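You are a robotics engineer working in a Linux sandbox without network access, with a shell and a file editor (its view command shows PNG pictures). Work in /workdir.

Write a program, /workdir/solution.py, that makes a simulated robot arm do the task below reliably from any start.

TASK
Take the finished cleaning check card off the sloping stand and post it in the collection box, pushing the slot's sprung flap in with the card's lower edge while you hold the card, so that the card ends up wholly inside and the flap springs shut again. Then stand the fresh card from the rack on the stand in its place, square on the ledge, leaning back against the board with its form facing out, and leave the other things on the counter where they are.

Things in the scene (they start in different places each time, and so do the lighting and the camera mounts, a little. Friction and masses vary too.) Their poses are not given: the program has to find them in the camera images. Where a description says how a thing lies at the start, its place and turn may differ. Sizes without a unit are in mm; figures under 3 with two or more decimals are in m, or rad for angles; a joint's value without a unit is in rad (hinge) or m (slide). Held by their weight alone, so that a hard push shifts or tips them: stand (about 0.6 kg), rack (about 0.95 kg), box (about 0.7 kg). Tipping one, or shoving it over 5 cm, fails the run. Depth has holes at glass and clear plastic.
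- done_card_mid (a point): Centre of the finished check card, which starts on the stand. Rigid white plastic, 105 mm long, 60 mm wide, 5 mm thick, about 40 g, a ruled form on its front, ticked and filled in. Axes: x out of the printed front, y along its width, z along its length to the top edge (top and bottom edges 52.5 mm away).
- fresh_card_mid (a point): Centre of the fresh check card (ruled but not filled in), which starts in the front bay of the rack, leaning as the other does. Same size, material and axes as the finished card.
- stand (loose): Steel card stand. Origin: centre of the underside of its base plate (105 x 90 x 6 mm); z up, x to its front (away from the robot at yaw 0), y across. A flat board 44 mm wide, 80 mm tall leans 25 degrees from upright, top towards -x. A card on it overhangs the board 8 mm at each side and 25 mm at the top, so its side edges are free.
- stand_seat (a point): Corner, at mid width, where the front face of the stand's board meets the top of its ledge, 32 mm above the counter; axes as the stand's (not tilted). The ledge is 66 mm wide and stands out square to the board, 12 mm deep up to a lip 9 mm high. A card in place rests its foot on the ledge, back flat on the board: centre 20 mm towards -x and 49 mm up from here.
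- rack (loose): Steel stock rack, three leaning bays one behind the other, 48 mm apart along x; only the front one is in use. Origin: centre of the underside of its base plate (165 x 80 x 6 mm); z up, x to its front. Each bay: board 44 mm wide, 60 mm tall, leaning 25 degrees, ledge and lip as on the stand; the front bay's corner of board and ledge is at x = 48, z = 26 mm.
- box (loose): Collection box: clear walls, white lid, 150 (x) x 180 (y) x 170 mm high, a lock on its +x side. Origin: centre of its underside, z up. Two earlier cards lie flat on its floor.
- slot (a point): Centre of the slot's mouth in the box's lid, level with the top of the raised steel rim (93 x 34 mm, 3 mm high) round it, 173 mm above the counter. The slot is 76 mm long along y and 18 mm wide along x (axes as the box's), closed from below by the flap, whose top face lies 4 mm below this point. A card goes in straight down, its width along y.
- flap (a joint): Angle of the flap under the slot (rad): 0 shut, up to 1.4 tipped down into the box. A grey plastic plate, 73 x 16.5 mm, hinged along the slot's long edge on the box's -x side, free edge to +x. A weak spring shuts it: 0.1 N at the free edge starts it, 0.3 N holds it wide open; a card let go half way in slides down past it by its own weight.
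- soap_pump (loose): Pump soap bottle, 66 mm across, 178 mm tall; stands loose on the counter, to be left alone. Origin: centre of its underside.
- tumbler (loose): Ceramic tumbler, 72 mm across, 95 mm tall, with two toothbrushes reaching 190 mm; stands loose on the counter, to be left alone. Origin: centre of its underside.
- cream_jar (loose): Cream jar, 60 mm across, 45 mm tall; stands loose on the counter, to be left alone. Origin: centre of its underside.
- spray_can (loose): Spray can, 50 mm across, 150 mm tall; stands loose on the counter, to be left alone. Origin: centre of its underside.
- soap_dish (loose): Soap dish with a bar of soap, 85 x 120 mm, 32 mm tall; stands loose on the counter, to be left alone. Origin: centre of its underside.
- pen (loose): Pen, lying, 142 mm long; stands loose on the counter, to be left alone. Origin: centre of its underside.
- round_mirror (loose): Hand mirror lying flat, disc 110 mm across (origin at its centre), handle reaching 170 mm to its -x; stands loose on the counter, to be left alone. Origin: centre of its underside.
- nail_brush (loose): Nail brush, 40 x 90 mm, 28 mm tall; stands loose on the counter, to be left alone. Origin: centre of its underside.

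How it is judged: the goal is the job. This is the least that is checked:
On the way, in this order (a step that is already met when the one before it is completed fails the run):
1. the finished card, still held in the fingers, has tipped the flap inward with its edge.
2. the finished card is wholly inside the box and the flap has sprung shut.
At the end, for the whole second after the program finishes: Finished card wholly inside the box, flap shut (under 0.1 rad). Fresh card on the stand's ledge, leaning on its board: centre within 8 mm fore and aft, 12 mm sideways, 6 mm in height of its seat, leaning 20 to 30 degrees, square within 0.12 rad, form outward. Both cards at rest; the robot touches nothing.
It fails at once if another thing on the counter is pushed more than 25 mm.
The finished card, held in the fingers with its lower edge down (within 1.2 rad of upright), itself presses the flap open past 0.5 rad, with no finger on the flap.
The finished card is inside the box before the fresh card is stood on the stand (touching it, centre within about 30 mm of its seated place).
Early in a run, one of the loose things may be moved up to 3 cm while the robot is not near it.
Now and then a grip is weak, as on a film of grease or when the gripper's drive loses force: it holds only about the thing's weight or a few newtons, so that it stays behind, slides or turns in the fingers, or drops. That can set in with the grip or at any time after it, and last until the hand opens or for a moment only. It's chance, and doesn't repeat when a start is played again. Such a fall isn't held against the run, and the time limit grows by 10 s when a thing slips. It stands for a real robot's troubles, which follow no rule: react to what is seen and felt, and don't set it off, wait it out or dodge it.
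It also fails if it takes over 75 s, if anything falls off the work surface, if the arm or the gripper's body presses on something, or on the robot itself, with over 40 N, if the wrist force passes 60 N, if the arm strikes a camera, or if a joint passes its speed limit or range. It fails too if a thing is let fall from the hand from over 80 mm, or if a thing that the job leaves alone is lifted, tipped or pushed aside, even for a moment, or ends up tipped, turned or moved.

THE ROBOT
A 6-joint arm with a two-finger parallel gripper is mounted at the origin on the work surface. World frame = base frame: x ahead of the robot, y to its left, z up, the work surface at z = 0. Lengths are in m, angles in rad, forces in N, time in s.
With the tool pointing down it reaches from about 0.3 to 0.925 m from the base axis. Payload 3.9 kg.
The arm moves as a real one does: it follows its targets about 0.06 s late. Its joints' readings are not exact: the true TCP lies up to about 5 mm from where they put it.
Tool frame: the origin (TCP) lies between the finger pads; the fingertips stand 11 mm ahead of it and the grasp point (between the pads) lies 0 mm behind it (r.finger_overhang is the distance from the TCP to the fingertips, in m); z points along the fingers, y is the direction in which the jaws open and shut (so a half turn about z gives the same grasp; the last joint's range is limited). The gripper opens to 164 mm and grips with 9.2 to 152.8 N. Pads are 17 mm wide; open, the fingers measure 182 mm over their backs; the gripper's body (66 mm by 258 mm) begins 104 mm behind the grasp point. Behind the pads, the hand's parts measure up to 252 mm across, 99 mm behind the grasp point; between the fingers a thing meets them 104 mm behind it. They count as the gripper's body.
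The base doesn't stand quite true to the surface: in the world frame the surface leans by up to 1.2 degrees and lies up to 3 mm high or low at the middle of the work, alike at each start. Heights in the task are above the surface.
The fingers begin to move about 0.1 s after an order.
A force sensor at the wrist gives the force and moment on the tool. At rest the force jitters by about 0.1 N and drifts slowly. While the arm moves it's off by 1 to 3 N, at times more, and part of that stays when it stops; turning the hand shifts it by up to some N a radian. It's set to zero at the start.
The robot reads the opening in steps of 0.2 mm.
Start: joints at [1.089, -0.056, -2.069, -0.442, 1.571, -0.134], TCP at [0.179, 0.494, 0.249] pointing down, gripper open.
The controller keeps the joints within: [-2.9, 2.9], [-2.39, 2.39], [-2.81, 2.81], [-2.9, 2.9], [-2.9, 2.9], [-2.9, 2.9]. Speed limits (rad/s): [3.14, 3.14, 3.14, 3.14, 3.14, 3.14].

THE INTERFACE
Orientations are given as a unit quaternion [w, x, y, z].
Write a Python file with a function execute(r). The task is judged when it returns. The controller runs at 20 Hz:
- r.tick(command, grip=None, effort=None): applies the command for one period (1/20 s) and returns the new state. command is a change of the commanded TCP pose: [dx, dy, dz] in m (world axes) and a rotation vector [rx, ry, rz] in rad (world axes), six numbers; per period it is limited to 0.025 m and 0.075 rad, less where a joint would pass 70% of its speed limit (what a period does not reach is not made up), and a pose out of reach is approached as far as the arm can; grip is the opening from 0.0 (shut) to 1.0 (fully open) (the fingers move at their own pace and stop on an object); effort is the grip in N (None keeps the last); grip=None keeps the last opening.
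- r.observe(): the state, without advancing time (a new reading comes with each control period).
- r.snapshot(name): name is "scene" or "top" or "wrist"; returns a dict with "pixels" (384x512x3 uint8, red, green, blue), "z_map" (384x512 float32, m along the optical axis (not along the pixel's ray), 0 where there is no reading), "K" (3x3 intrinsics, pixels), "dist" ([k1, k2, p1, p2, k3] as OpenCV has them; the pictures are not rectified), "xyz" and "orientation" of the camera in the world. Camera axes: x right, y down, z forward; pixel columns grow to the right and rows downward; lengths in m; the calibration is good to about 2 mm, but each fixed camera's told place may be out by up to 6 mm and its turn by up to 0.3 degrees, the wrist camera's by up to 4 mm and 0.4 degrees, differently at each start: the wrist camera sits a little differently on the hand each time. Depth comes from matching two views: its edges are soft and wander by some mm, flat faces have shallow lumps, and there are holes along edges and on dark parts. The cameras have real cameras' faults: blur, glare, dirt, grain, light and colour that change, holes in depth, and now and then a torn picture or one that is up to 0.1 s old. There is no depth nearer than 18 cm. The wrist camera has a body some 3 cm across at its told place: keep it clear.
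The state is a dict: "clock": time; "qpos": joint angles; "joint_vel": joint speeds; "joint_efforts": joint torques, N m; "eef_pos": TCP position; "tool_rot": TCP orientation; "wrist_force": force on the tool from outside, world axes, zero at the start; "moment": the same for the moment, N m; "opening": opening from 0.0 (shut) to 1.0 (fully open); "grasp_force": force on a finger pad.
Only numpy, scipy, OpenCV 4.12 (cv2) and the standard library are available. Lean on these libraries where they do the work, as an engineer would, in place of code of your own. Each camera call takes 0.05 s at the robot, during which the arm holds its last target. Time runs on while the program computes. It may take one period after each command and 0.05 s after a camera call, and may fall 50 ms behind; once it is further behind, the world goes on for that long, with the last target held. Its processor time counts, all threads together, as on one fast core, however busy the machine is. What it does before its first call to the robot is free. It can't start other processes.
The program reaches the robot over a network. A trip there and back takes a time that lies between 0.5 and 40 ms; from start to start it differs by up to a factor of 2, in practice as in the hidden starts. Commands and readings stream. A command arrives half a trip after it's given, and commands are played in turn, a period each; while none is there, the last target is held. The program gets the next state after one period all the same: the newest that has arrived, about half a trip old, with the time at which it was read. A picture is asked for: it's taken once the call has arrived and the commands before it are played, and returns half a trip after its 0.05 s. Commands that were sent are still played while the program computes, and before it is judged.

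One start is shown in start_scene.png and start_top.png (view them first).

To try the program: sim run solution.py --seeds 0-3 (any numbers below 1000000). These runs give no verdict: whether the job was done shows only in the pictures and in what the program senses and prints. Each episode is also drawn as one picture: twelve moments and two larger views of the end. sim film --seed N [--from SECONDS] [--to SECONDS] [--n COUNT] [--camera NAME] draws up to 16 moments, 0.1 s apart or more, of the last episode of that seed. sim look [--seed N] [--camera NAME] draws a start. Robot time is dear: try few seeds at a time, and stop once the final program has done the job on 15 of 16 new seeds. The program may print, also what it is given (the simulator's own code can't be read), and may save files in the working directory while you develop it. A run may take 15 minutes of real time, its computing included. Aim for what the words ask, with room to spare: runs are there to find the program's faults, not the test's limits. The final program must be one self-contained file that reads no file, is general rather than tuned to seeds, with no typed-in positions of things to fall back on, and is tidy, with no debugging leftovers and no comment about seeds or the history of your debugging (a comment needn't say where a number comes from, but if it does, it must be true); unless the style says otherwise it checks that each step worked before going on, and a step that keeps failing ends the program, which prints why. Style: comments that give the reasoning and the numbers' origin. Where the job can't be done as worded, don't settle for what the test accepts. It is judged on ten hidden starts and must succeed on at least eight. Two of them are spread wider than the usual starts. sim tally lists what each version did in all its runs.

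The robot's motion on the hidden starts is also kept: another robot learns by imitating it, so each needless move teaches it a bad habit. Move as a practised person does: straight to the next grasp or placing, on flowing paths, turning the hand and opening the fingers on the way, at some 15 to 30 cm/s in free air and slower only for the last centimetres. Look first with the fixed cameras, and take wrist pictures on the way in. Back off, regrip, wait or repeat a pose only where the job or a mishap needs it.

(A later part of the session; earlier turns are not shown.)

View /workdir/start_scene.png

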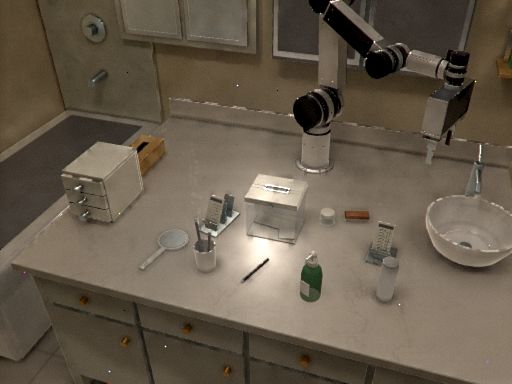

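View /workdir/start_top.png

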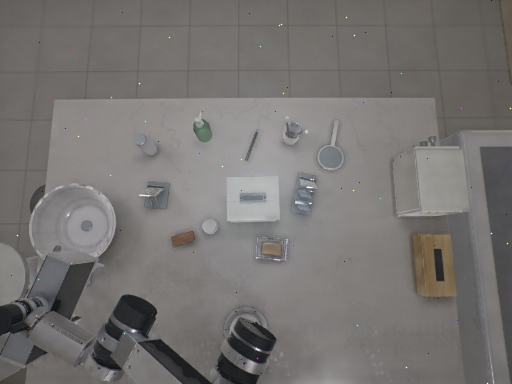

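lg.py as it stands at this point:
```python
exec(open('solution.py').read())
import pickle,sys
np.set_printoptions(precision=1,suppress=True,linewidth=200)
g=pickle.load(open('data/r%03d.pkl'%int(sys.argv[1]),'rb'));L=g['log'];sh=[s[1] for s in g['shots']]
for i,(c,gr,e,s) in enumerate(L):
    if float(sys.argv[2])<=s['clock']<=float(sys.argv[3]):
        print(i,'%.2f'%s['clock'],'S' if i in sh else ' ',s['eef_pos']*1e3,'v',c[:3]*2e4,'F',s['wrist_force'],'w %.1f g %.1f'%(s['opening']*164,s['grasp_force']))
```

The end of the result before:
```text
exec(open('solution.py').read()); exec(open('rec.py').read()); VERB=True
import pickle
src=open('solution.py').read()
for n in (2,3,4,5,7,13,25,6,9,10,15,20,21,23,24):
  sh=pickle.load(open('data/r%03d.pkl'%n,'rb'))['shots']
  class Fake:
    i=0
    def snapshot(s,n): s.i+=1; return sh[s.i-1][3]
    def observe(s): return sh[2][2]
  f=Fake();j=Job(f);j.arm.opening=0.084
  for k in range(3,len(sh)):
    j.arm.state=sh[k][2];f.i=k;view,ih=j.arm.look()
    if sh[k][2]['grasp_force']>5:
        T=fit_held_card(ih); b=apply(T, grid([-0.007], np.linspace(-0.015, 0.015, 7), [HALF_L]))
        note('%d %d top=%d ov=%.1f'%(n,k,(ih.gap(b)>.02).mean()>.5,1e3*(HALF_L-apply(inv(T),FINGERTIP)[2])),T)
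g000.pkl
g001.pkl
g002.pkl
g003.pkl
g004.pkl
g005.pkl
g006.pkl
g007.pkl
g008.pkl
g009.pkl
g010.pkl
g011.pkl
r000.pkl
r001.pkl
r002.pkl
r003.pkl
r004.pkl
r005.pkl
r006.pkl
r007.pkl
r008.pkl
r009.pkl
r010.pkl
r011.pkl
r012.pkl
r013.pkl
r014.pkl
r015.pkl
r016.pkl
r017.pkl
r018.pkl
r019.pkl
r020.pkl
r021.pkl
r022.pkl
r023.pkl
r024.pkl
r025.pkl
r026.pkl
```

```bash
cd /workdir && cat > t15.py <<'E'
exec(open('solution.py').read())
import pickle
im=[]
for n in (2,3,4,5,7,13):
  sh=pickle.load(open('data/r%03d.pkl'%n,'rb'))['shots']
  class Fake:
    i=0
    def snapshot(s,n): s.i+=1; return sh[s.i-1][3]
    def observe(s): return sh[2][2]
  j=Job(Fake())
  p=j.overview.cloud().reshape(-1,3); p=p[np.isfinite(p[:,0])]
  for name,m in (('right',(p[:,1]<-0.42)&(p[:,1]>-0.7)&(p[:,0]>0.4)&(p[:,0]<0.8)&(p[:,2]>0.1)),('left',(p[:,1]>0.42)&(p[:,1]<0.8)&(p[:,0]>0.42)&(p[:,0]<0.8)&(p[:,2]>0.06)&(p[:,2]<0.22))):
    q=p[m]
    if len(q): print(n,name,np.percentile(q,[1,99],axis=0).round(3).tolist())
  print('  seats',[s[:3,3].round(3).tolist() for s in j.seats.values()])
E
python3 t15.py
python3 - <<'E'
import cv2,numpy as np
ims=[cv2.imread(f'/workdir/pics/film_48_{s}.png') for s in range(104,108)]
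cv2.imwrite('/workdir/pics/ends_a.png',np.vstack([i[675:] for i in ims]))
E
```

View /workdir/pics/film_48_105.png

View /workdir/pics/ends_a.png

```text
2 right [[0.437, -0.699, 0.104], [0.705, -0.611, 0.206]]
2 left [[0.422, 0.488, 0.061], [0.563, 0.782, 0.129]]
  seats [[0.405, -0.197, 0.081], [0.446, 0.392, 0.075]]
3 right [[0.43, -0.699, 0.103], [0.7, -0.614, 0.206]]
3 left [[0.422, 0.487, 0.061], [0.547, 0.778, 0.129]]
  seats [[0.591, 0.239, 0.081], [0.593, -0.394, 0.075]]
4 right [[0.429, -0.699, 0.102], [0.692, -0.613, 0.206]]
4 left [[0.422, 0.485, 0.061], [0.555, 0.775, 0.128]]
  seats [[0.558, 0.182, 0.081], [0.52, -0.405, 0.075]]
5 right [[0.428, -0.699, 0.103], [0.697, -0.611, 0.207]]
5 left [[0.422, 0.488, 0.061], [0.554, 0.781, 0.127]]
  seats [[0.617, -0.267, 0.081], [0.639, 0.24, 0.075]]
7 right [[0.431, -0.699, 0.103], [0.699, -0.612, 0.206]]
7 left [[0.422, 0.483, 0.061], [0.55, 0.773, 0.129]]
  seats [[0.49, -0.32, 0.081], [0.461, 0.303, 0.075]]
13 right [[0.426, -0.699, 0.103], [0.693, -0.611, 0.207]]
13 left [[0.422, 0.471, 0.061], [0.553, 0.775, 0.129]]
  seats [[0.509, 0.42, 0.081], [0.613, -0.188, 0.075]]
```

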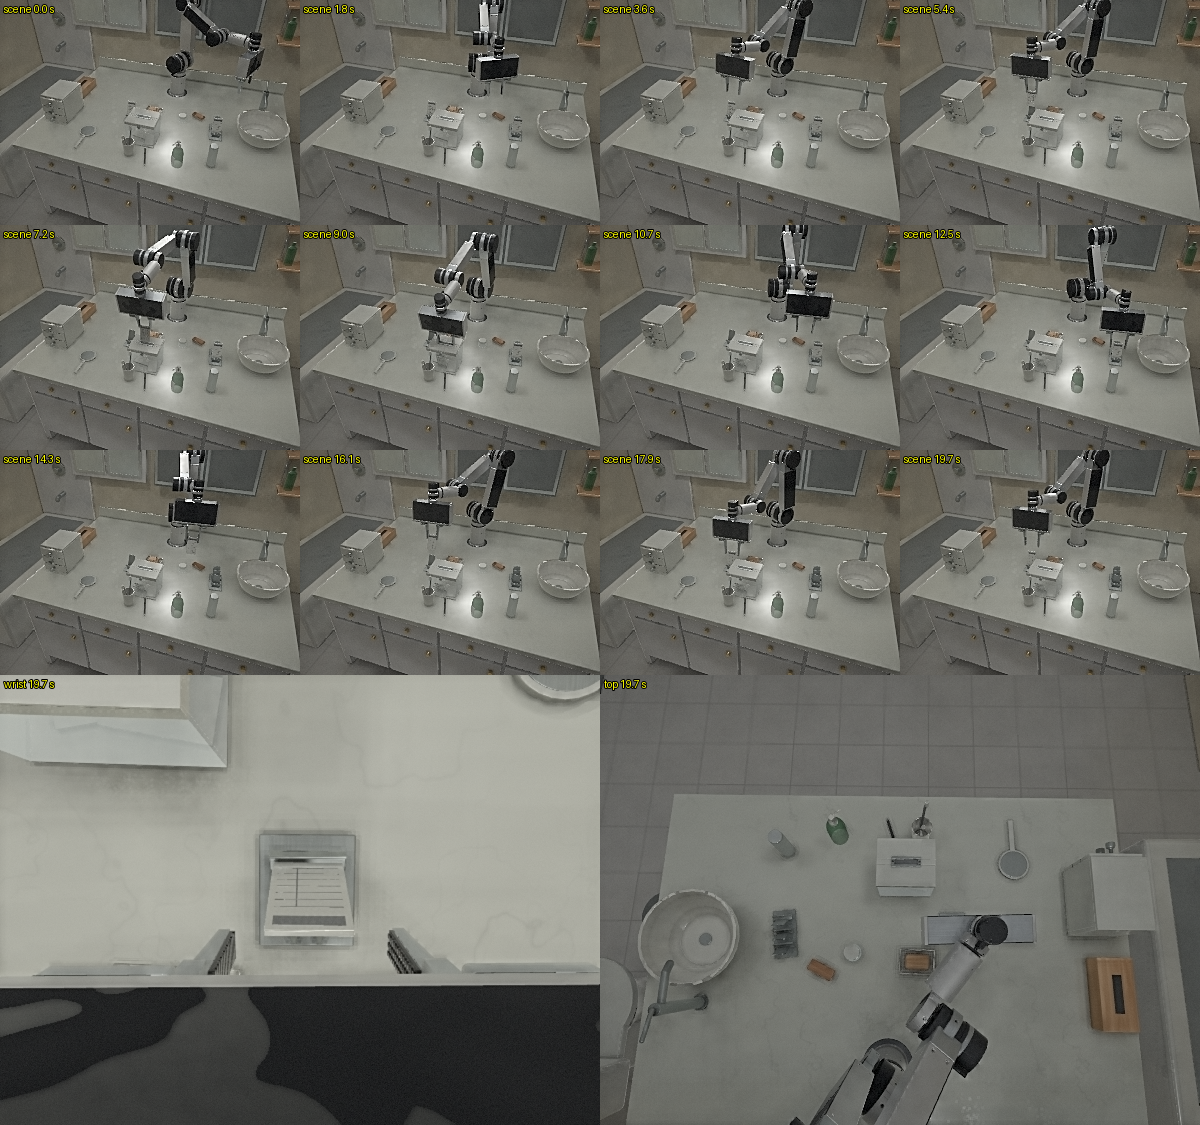

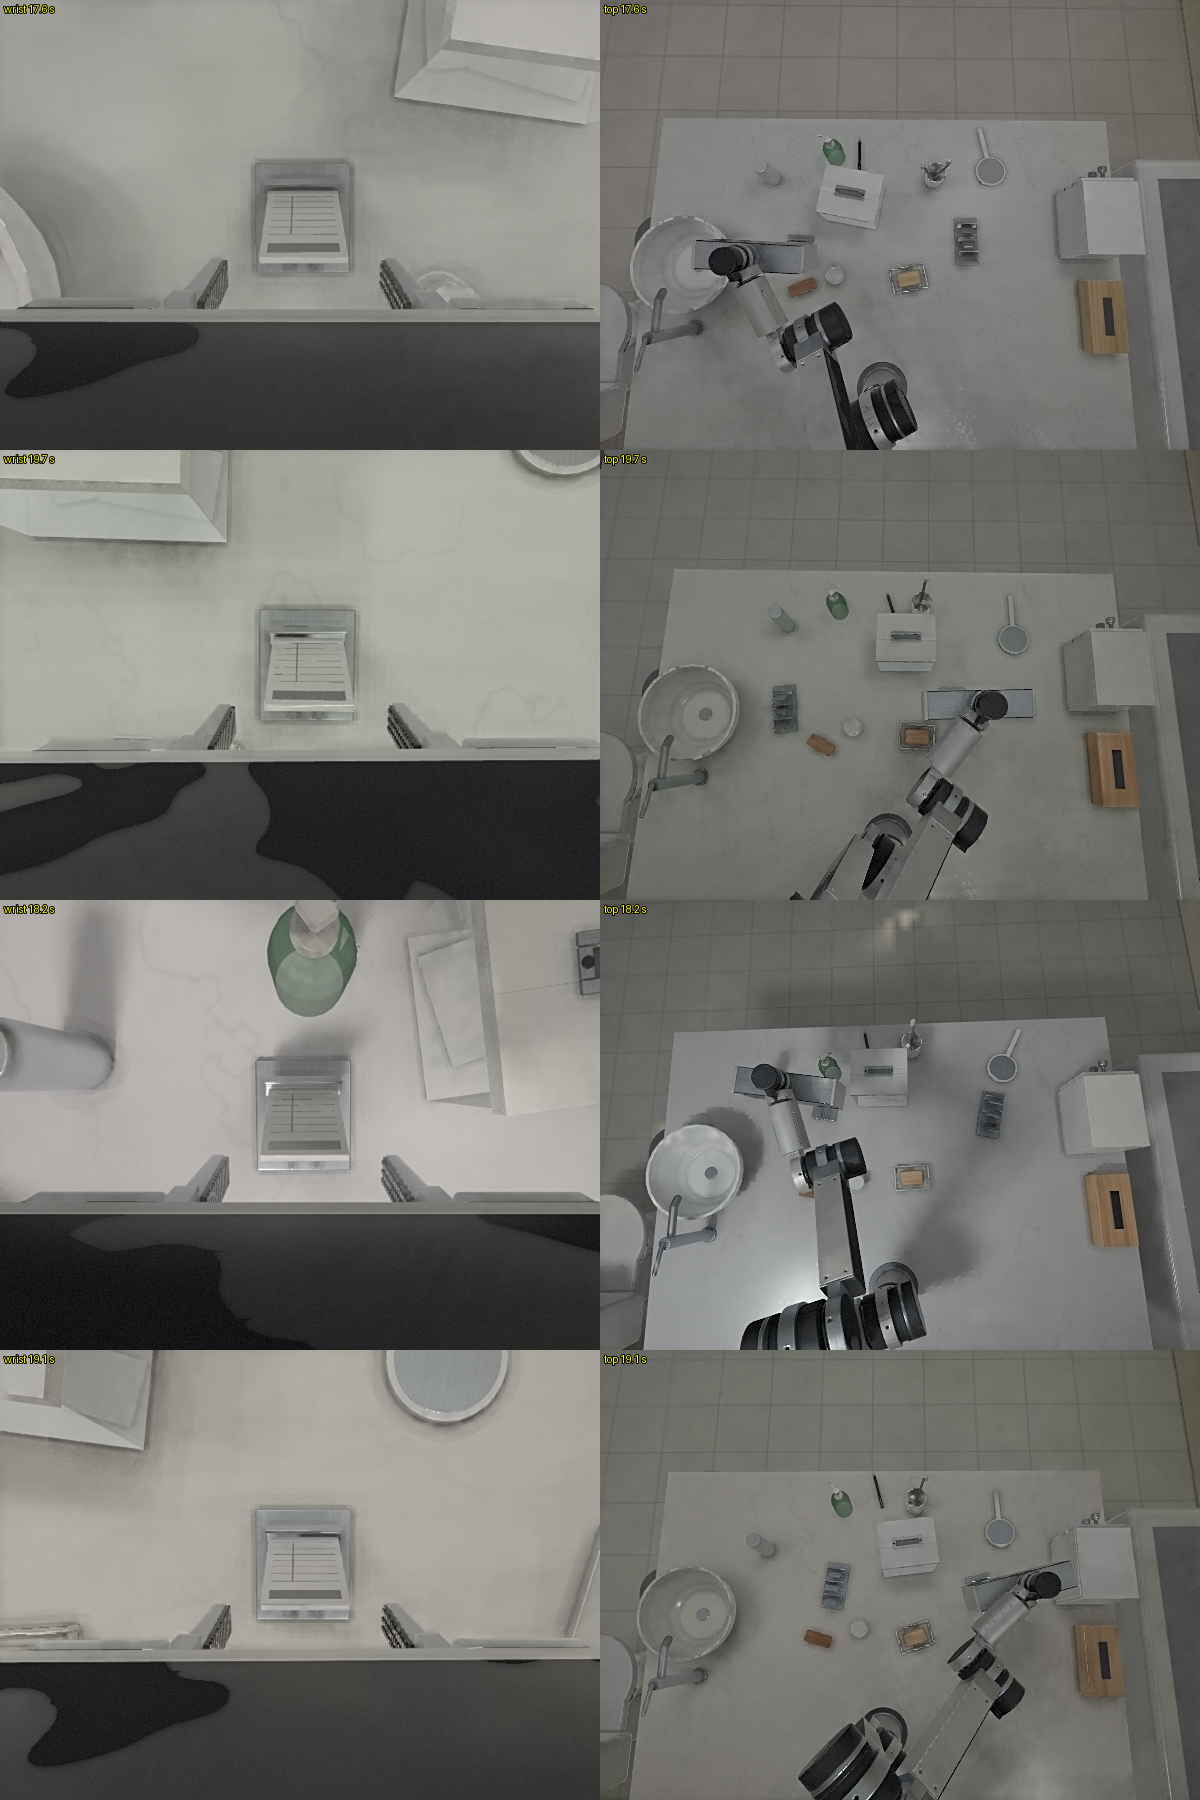

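```bash
cd /workdir && sim run solution.py --seeds 108-111
```

```text
seed 108: ran (19.31 s, 0.07 s of it while the program computed)
  peaks (forces smoothed over 0.04 s; joint_speed as a share of its limit): {'wrist_N': 4.59, 'joint_speed': 0.37}
  printed:
    The finished card is posted and the flap is shut.
    The fresh card stands 0.3 mm and 0.008 rad off its seat.
seed 109: ran (17.57 s, 0.08 s of it while the program computed)
  peaks (forces smoothed over 0.04 s; joint_speed as a share of its limit): {'wrist_N': 4.24, 'joint_speed': 0.39}
  printed:
    The finished card is posted and the flap is shut.
    The fresh card stands 0.8 mm and 0.004 rad off its seat.
seed 110: ran (17.91 s, 0.08 s of it while the program computed)
  peaks (forces smoothed over 0.04 s; joint_speed as a share of its limit): {'wrist_N': 4.36, 'joint_speed': 0.4}
  printed:
    The finished card is posted and the flap is shut.
    The fresh card stands 0.4 mm and 0.018 rad off its seat.
seed 111: ran (20.87 s, 0.09 s of it while the program computed)
  peaks (forces smoothed over 0.04 s; joint_speed as a share of its limit): {'wrist_N': 4.32, 'joint_speed': 0.54}
  printed:
    The finished card is posted and the flap is shut.
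    11.7 s, fresh card: the grip went weak
    The fresh card stands 0.3 mm and 0.004 rad off its seat.
seed 108 drawn, picture: /workdir/pics/film_52_108.png
seed 109 drawn, picture: /workdir/pics/film_52_109.png
seed 110 drawn, picture: /workdir/pics/film_52_110.png
seed 111 drawn, picture: /workdir/pics/film_52_111.png
4 run
```

```bash
cd /workdir && sim run solution.py --seeds 112-115; python3 - <<'E'
import cv2,numpy as np,glob
for name,rg in (('b',range(108,112)),('c',range(112,116))):
    ims=[cv2.imread(glob.glob(f'/workdir/pics/film_*_{s}.png')[0]) for s in rg]
    cv2.imwrite(f'/workdir/pics/ends_{name}.png',np.vstack([i[675:] for i in ims]))
E
```

View /workdir/pics/ends_b.png

View /workdir/pics/ends_c.png

```text
seed 112: ran (17.57 s, 0.07 s of it while the program computed)
  peaks (forces smoothed over 0.04 s; joint_speed as a share of its limit): {'wrist_N': 4.5, 'joint_speed': 0.43}
  printed:
    The finished card is posted and the flap is shut.
    The fresh card stands 0.6 mm and 0.009 rad off its seat.
seed 113: ran (19.52 s, 0.16 s of it while the program computed)
  peaks (forces smoothed over 0.04 s; joint_speed as a share of its limit): {'wrist_N': 4.35, 'joint_speed': 0.48}
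  printed:
    The finished card is posted and the flap is shut.
    The fresh card stands 1.4 mm and 0.015 rad off its seat.
seed 114: ran (20.28 s, 0.07 s of it while the program computed)
  peaks (forces smoothed over 0.04 s; joint_speed as a share of its limit): {'wrist_N': 4.3, 'joint_speed': 0.5}
  printed:
    The finished card is posted and the flap is shut.
    10.9 s, fresh card: the grip went weak
    The fresh card stands 0.6 mm and 0.007 rad off its seat.
seed 115: ran (19.46 s, 0.07 s of it while the program computed)
  peaks (forces smoothed over 0.04 s; joint_speed as a share of its limit): {'wrist_N': 4.35, 'joint_speed': 0.39}
  printed:
    The finished card is posted and the flap is shut.
    The fresh card stands 0.7 mm and 0.009 rad off its seat.
seed 112 drawn, picture: /workdir/pics/film_56_112.png
seed 113 drawn, picture: /workdir/pics/film_56_113.png
seed 114 drawn, picture: /workdir/pics/film_56_114.png
seed 115 drawn, picture: /workdir/pics/film_56_115.png
4 run
```

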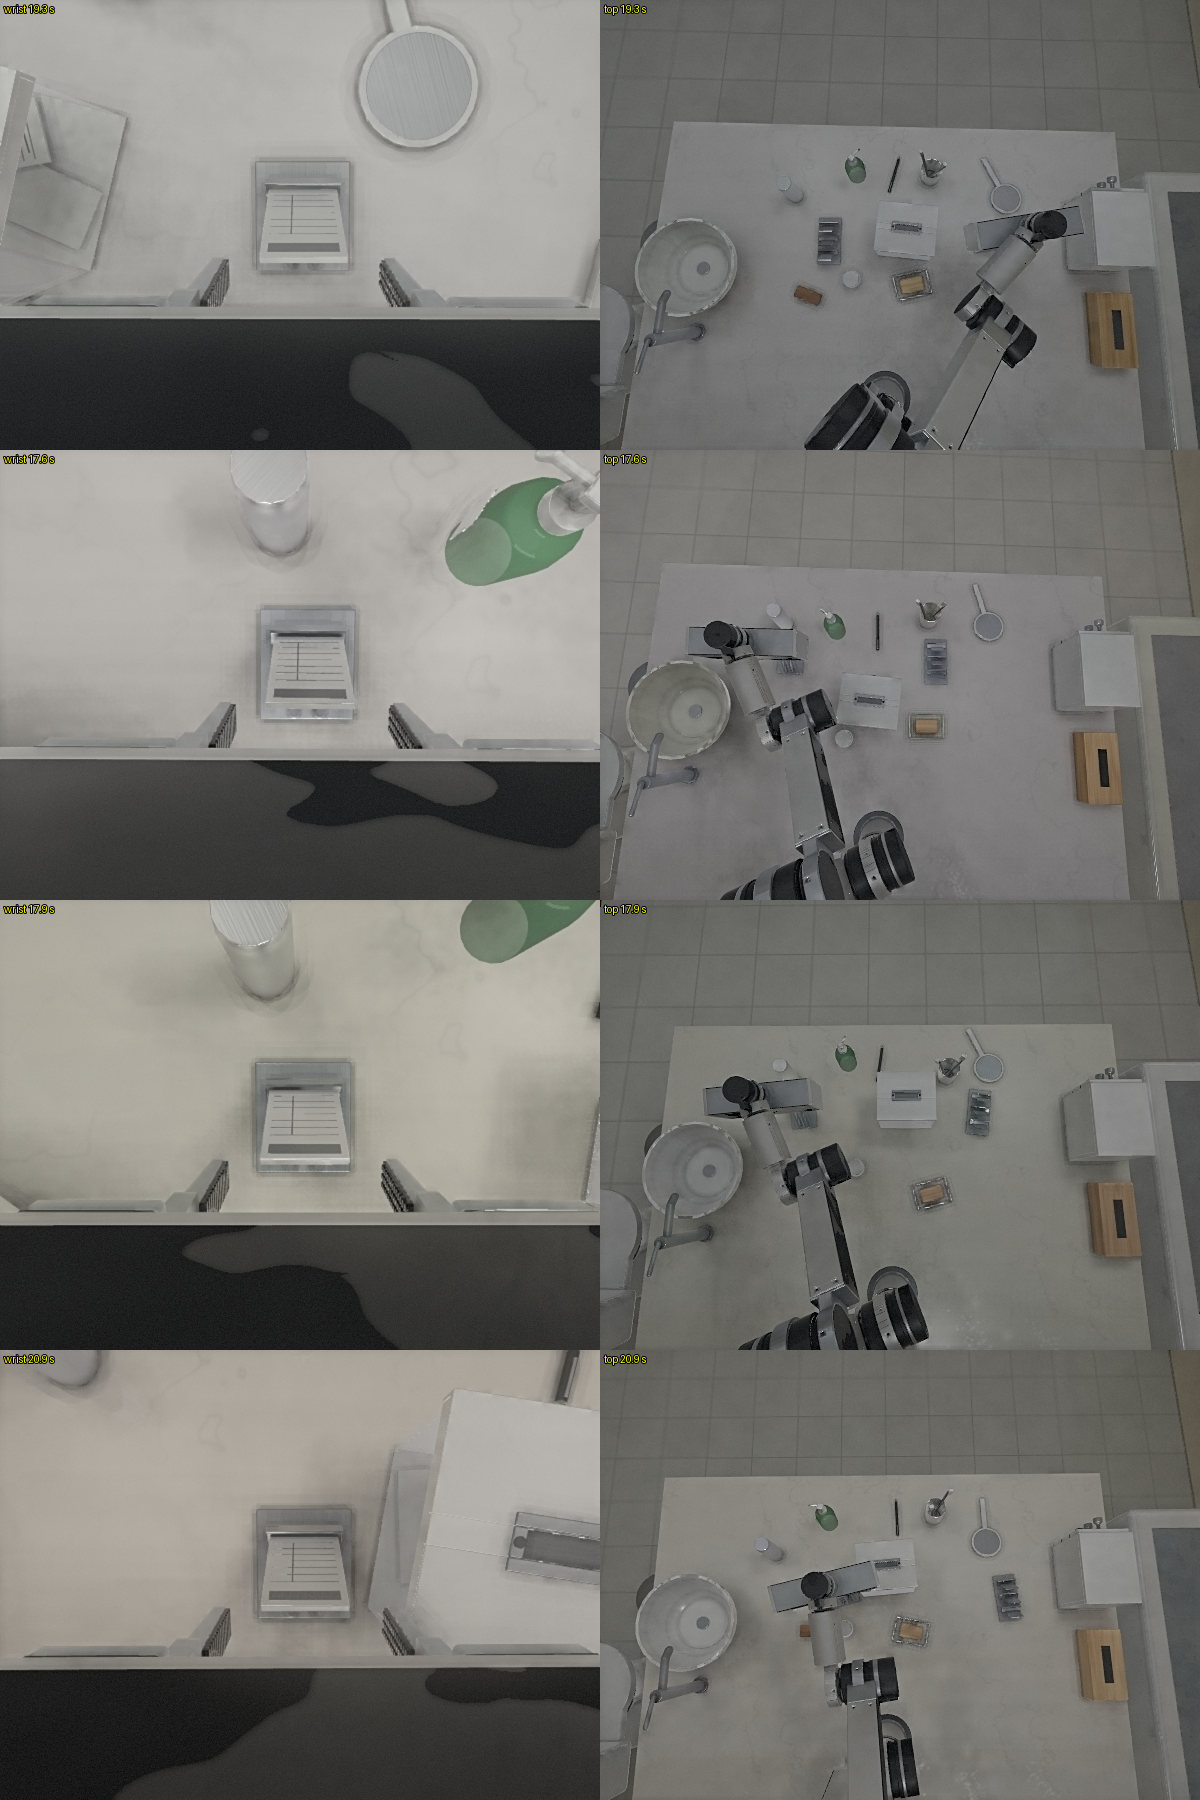

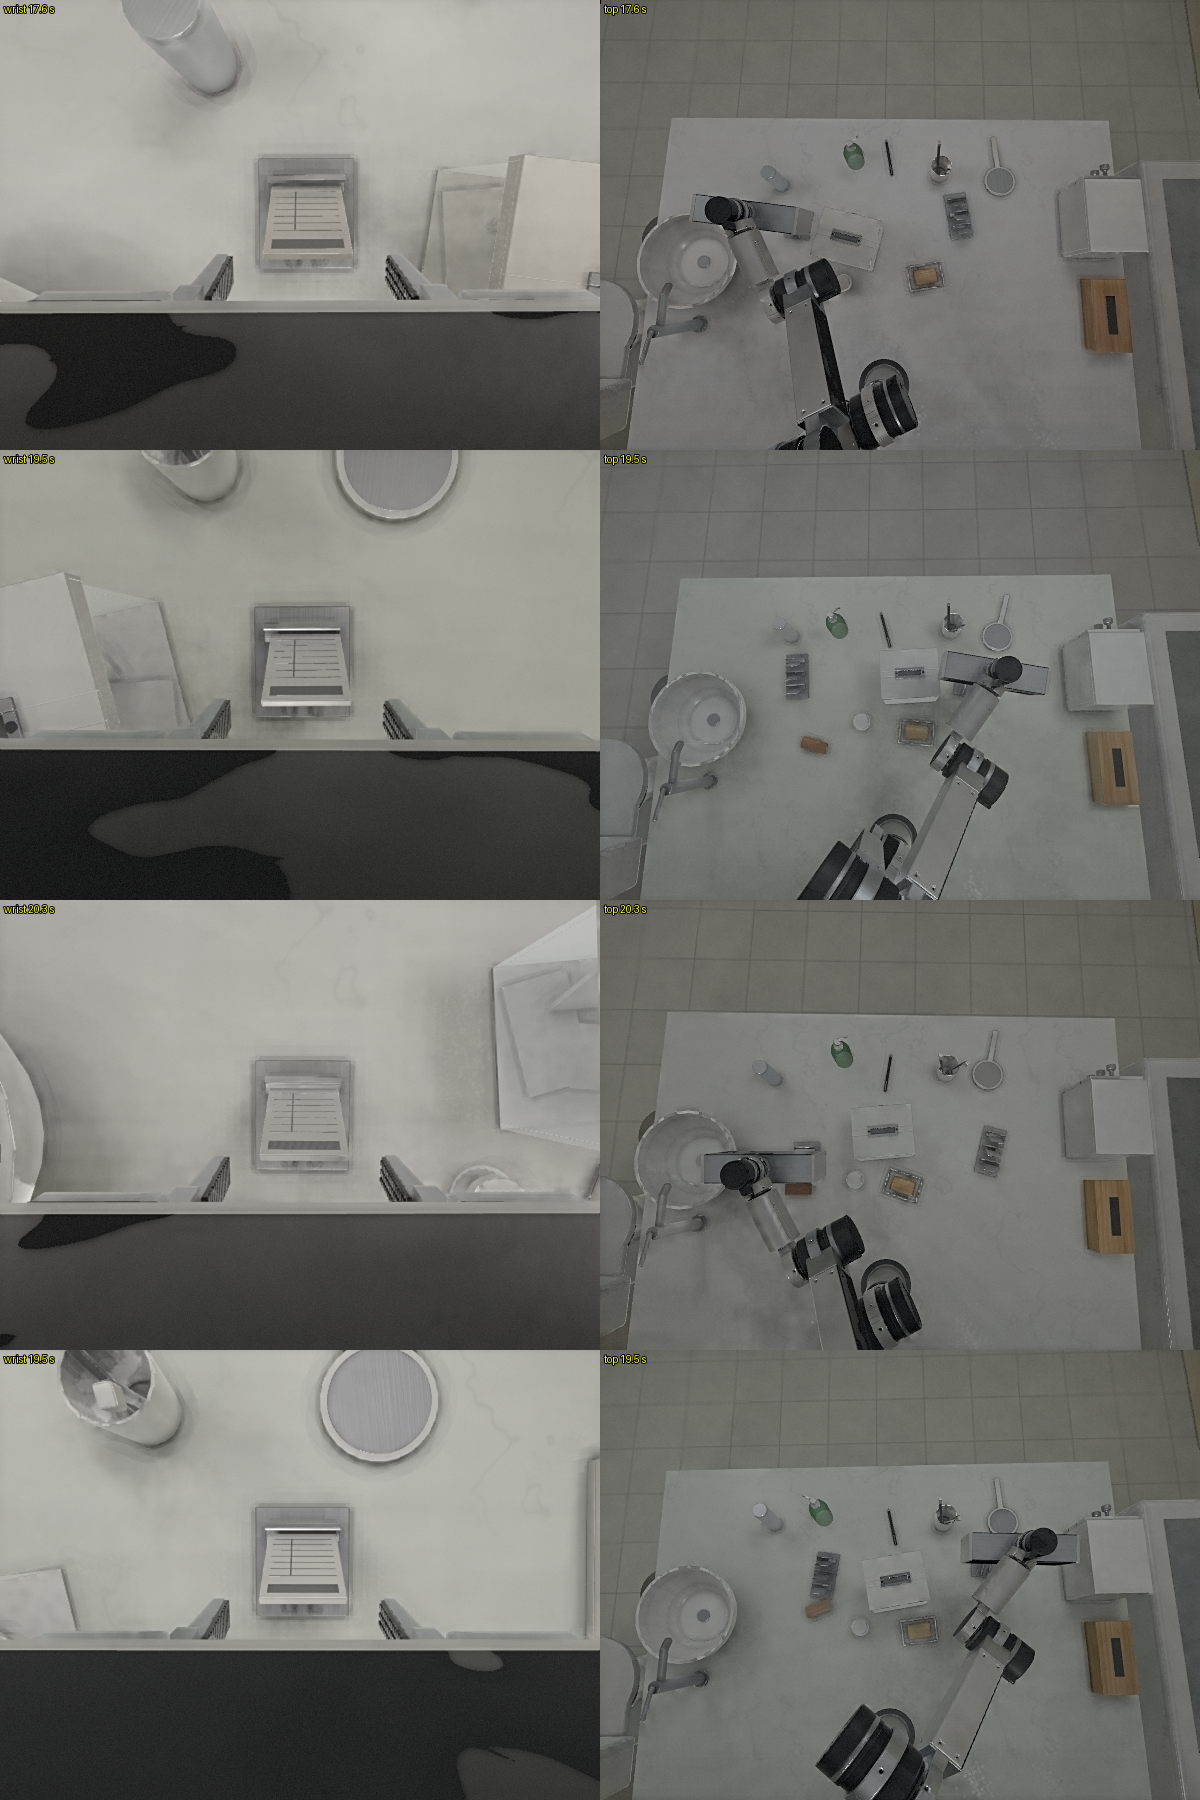

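```bash
cd /workdir && python3 - <<'E'
import cv2,numpy as np,glob
t=[]
for s in range(100,116):
    i=cv2.imread(glob.glob(f'pics/film_*_{s}.png')[0])
    a=cv2.cvtColor(i[0:225,0:300],cv2.COLOR_BGR2GRAY).astype(float); b=cv2.cvtColor(i[450:675,900:1200],cv2.COLOR_BGR2GRAY).astype(float)
    b*=np.median(a)/np.median(b)
    o=np.dstack([b,b,a]).clip(0,255).astype(np.uint8)[85:180,55:245]
    o=cv2.resize(o,None,fx=2.2,fy=2.2,interpolation=cv2.INTER_CUBIC); cv2.putText(o,str(s),(4,16),0,.6,(0,255,255),1)
    t.append(o)
cv2.imwrite('pics/diff.png',np.vstack([np.hstack(t[k:k+4]) for k in range(0,16,4)]))
E
sim tally | tail -30; grep -n -i -E "seed|debug|note\(|open\(.*['\"]" solution.py
```

View /workdir/pics/diff.png

```text
versions 1-10: 29 runs
version 11, dev_25551.py: 1 runs, on seeds 7; peak wrist force 12 N, highest fall 212 mm, largest shift of a thing to be left alone 0 mm
version 12, dev_27745.py: 1 runs, on seeds 7; peak wrist force 5 N, highest fall 184 mm, largest shift of a thing to be left alone 0 mm
version 13, dev_28526.py: 1 runs, on seeds 9; peak wrist force 5 N, highest fall 108 mm, largest shift of a thing to be left alone 1 mm
version 14, dev_30149.py: 1 runs, on seeds 9; peak wrist force 3 N, highest fall 94 mm, largest shift of a thing to be left alone 2 mm
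version 15, dev_31254.py: 1 runs, on seeds 14; peak wrist force 4 N, highest fall 33 mm, largest shift of a thing to be left alone 0 mm
version 16, dev_32490.py: 1 runs, on seeds 14; peak wrist force 4 N, highest fall 49 mm, largest shift of a thing to be left alone 0 mm
version 17, dev_1246.py: 1 runs, on seeds 9; peak wrist force 4 N, highest fall 88 mm, largest shift of a thing to be left alone 9 mm
version 18, dev.py: 1 runs, on seeds 10; peak wrist force 4 N, highest fall 37 mm, largest shift of a thing to be left alone 12 mm
version 19, dev_4244.py: 1 runs, on seeds 9; peak wrist force 7 N, highest fall 51 mm, largest shift of a thing to be left alone 0 mm
version 20, dev.py: 1 runs, on seeds 10; peak wrist force 4 N, highest fall 46 mm, largest shift of a thing to be left alone 0 mm
version 21, dev_6748.py: 1 runs, on seeds 9; peak wrist force 20 N, highest fall 145 mm, largest shift of a thing to be left alone 103 mm
version 22, solution.py as it stands: 16 runs, on seeds 100-115; peak wrist force 8 N, highest fall 56 mm, largest shift of a thing to be left alone 0 mm
513:    for seed in np.argsort(norm(pts[:, :2] - near[:2], axis=1))[::15]:
514:        if not untried[seed]:
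516:        close = tree.query_ball_point(pts[seed], 0.012)
```

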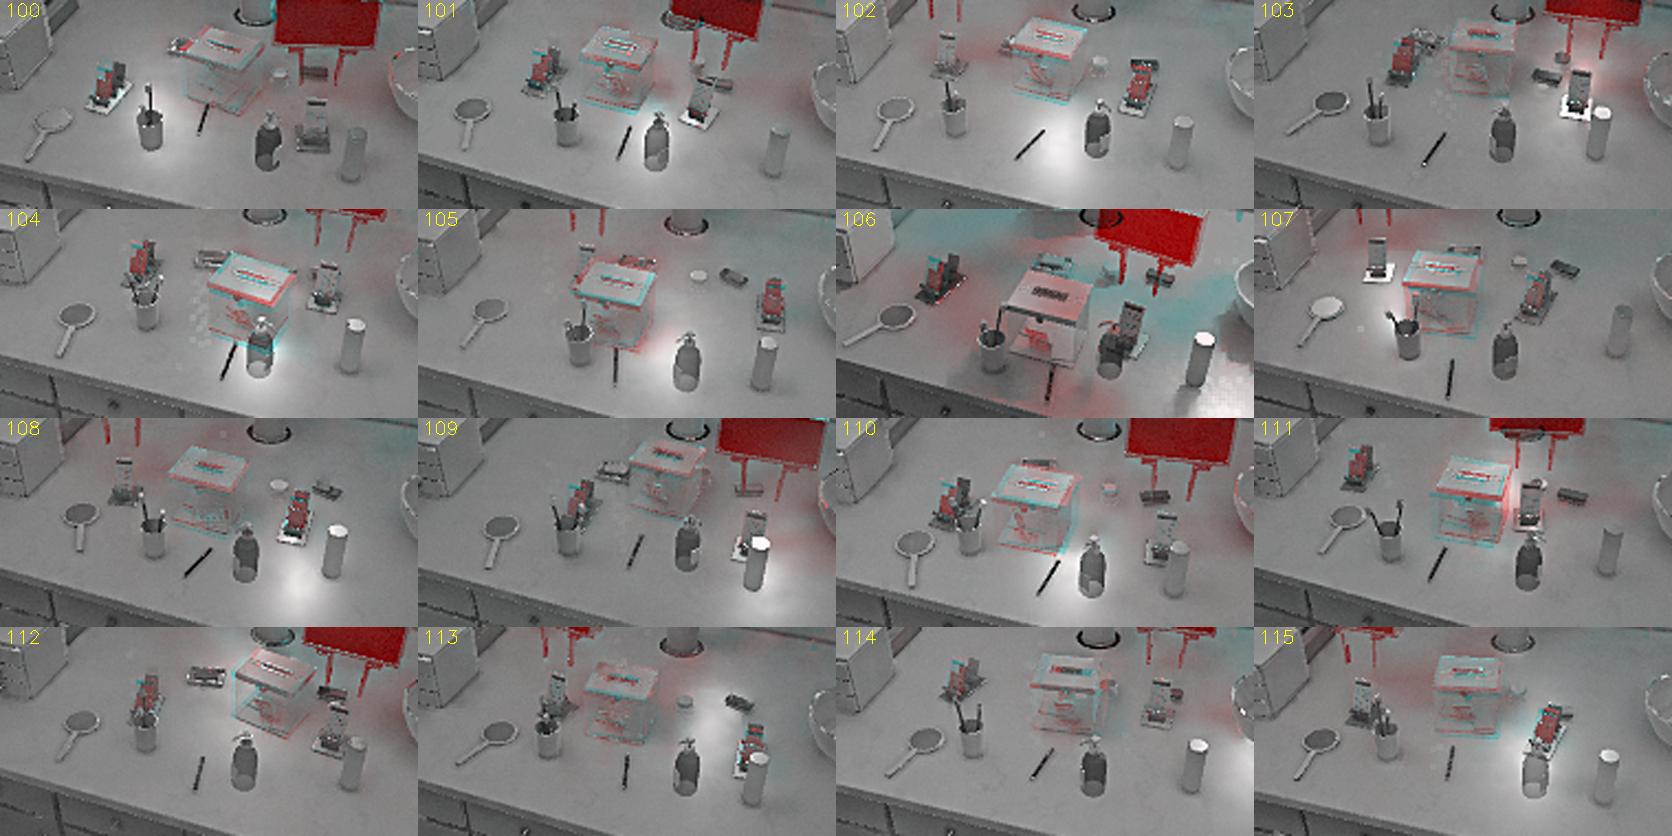

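```bash
cd /workdir && python3 - <<'E'
import cv2,numpy as np,glob
rows=[]
for s in (104,105,110,111,101,107):
    i=cv2.imread(glob.glob(f'pics/film_*_{s}.png')[0])
    fr=[cv2.cvtColor(i[r*225:(r+1)*225,c*300:(c+1)*300],cv2.COLOR_BGR2GRAY).astype(float) for r in range(3) for c in range(4)]
    t=[]
    for k in (0,1,2,3,6,7,9):
        a,b=fr[k],fr[11]; b=b*np.median(a)/np.median(b)
        o=np.dstack([b,b,a]).clip(0,255).astype(np.uint8)[90:160,115:195]
        o=cv2.resize(o,None,fx=3,fy=3,interpolation=cv2.INTER_CUBIC); cv2.putText(o,f'{s} frame {k} v end',(4,16),0,.5,(0,255,255),1); t.append(o)
    rows.append(np.hstack(t))
cv2.imwrite('pics/diff2.png',np.vstack(rows))
E
```

View /workdir/pics/diff2.png

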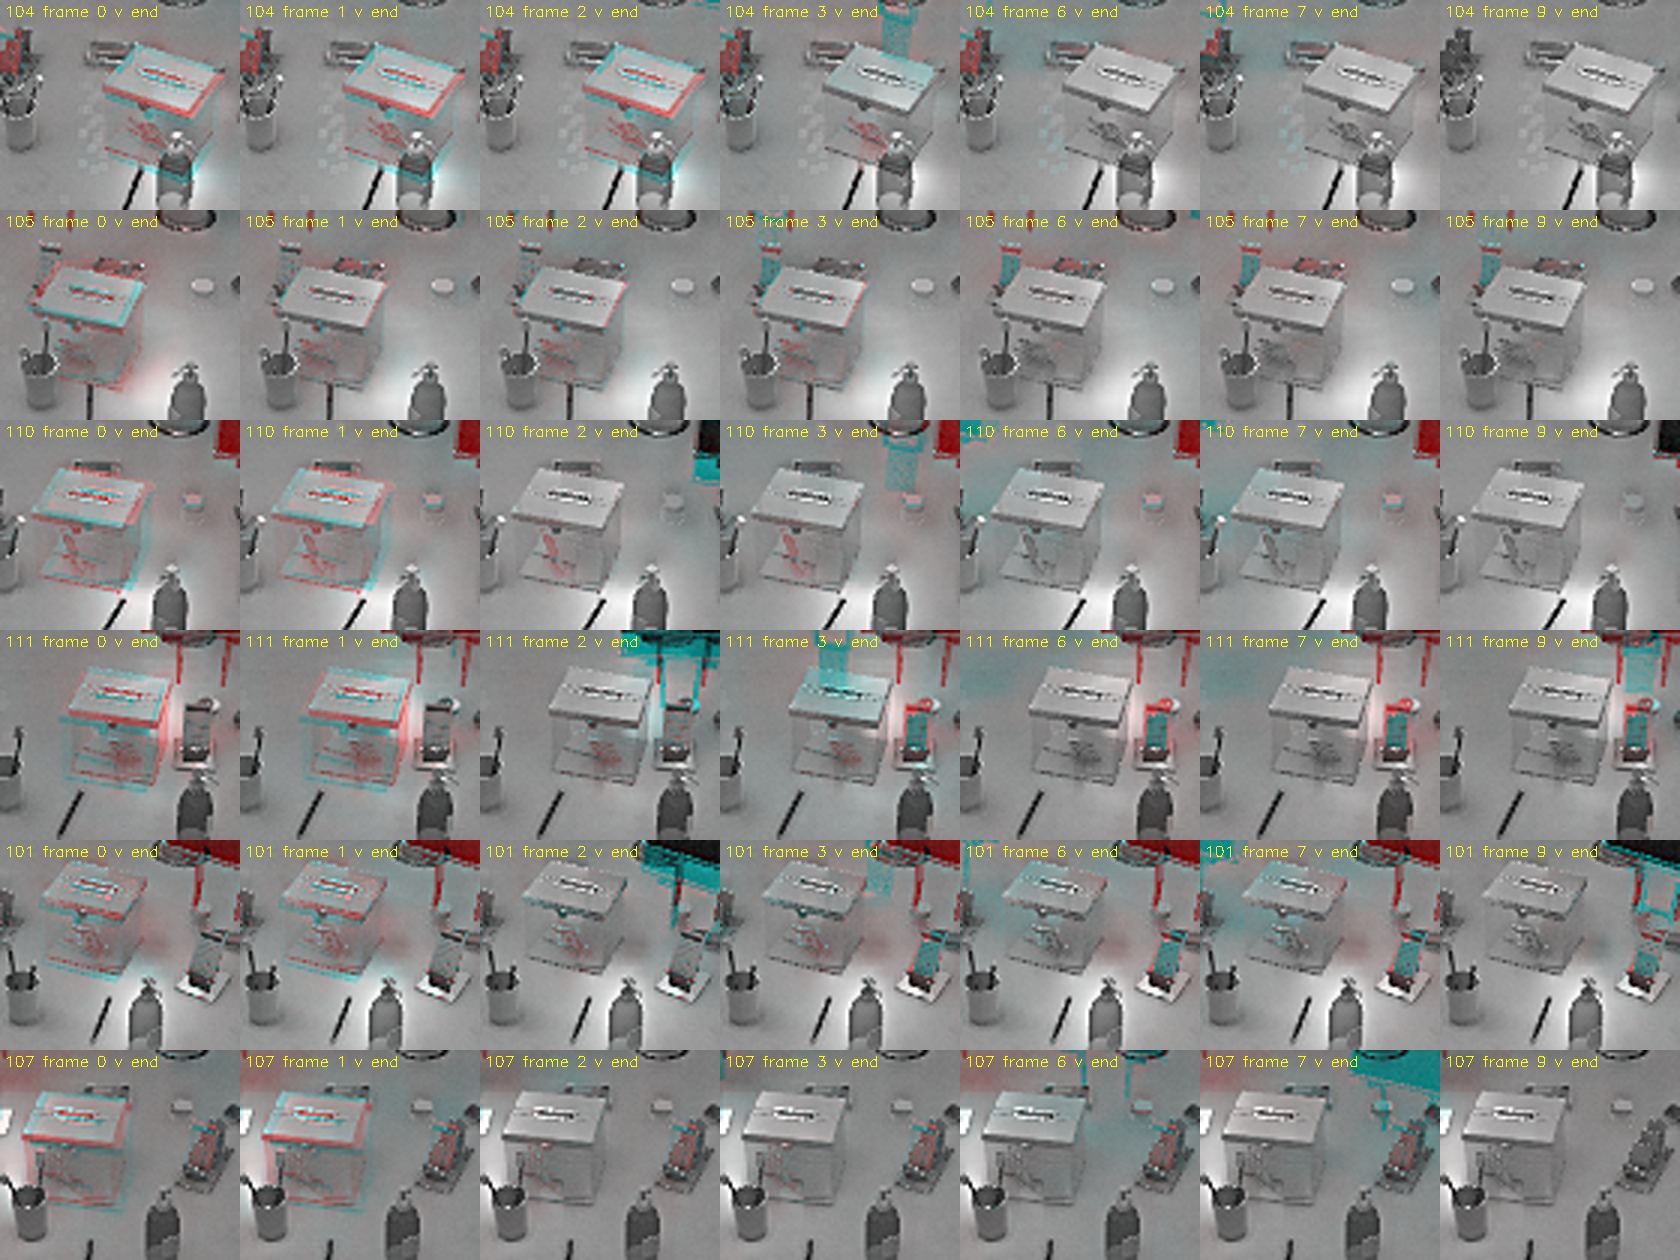

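```bash
cd /workdir && sim film --seed 105 --from 6.8 --to 9.8 --n 12 --camera wrist; sim tally | head -5
```

```text
picture: /workdir/pics/part_3_105.png
versions 1-10: 29 runs
version 11, dev_25551.py: 1 runs, on seeds 7; peak wrist force 12 N, highest fall 212 mm, largest shift of a thing to be left alone 0 mm
version 12, dev_27745.py: 1 runs, on seeds 7; peak wrist force 5 N, highest fall 184 mm, largest shift of a thing to be left alone 0 mm
version 13, dev_28526.py: 1 runs, on seeds 9; peak wrist force 5 N, highest fall 108 mm, largest shift of a thing to be left alone 1 mm
version 14, dev_30149.py: 1 runs, on seeds 9; peak wrist force 3 N, highest fall 94 mm, largest shift of a thing to be left alone 2 mm
```

View /workdir/pics/part_3_105.png

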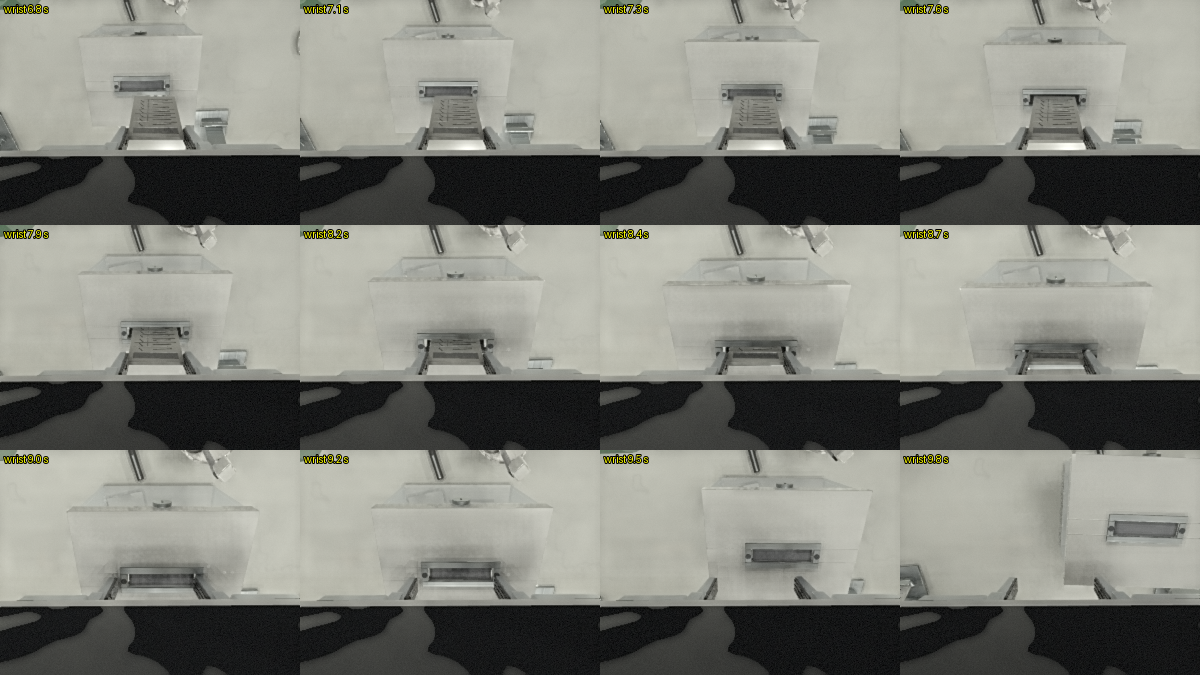

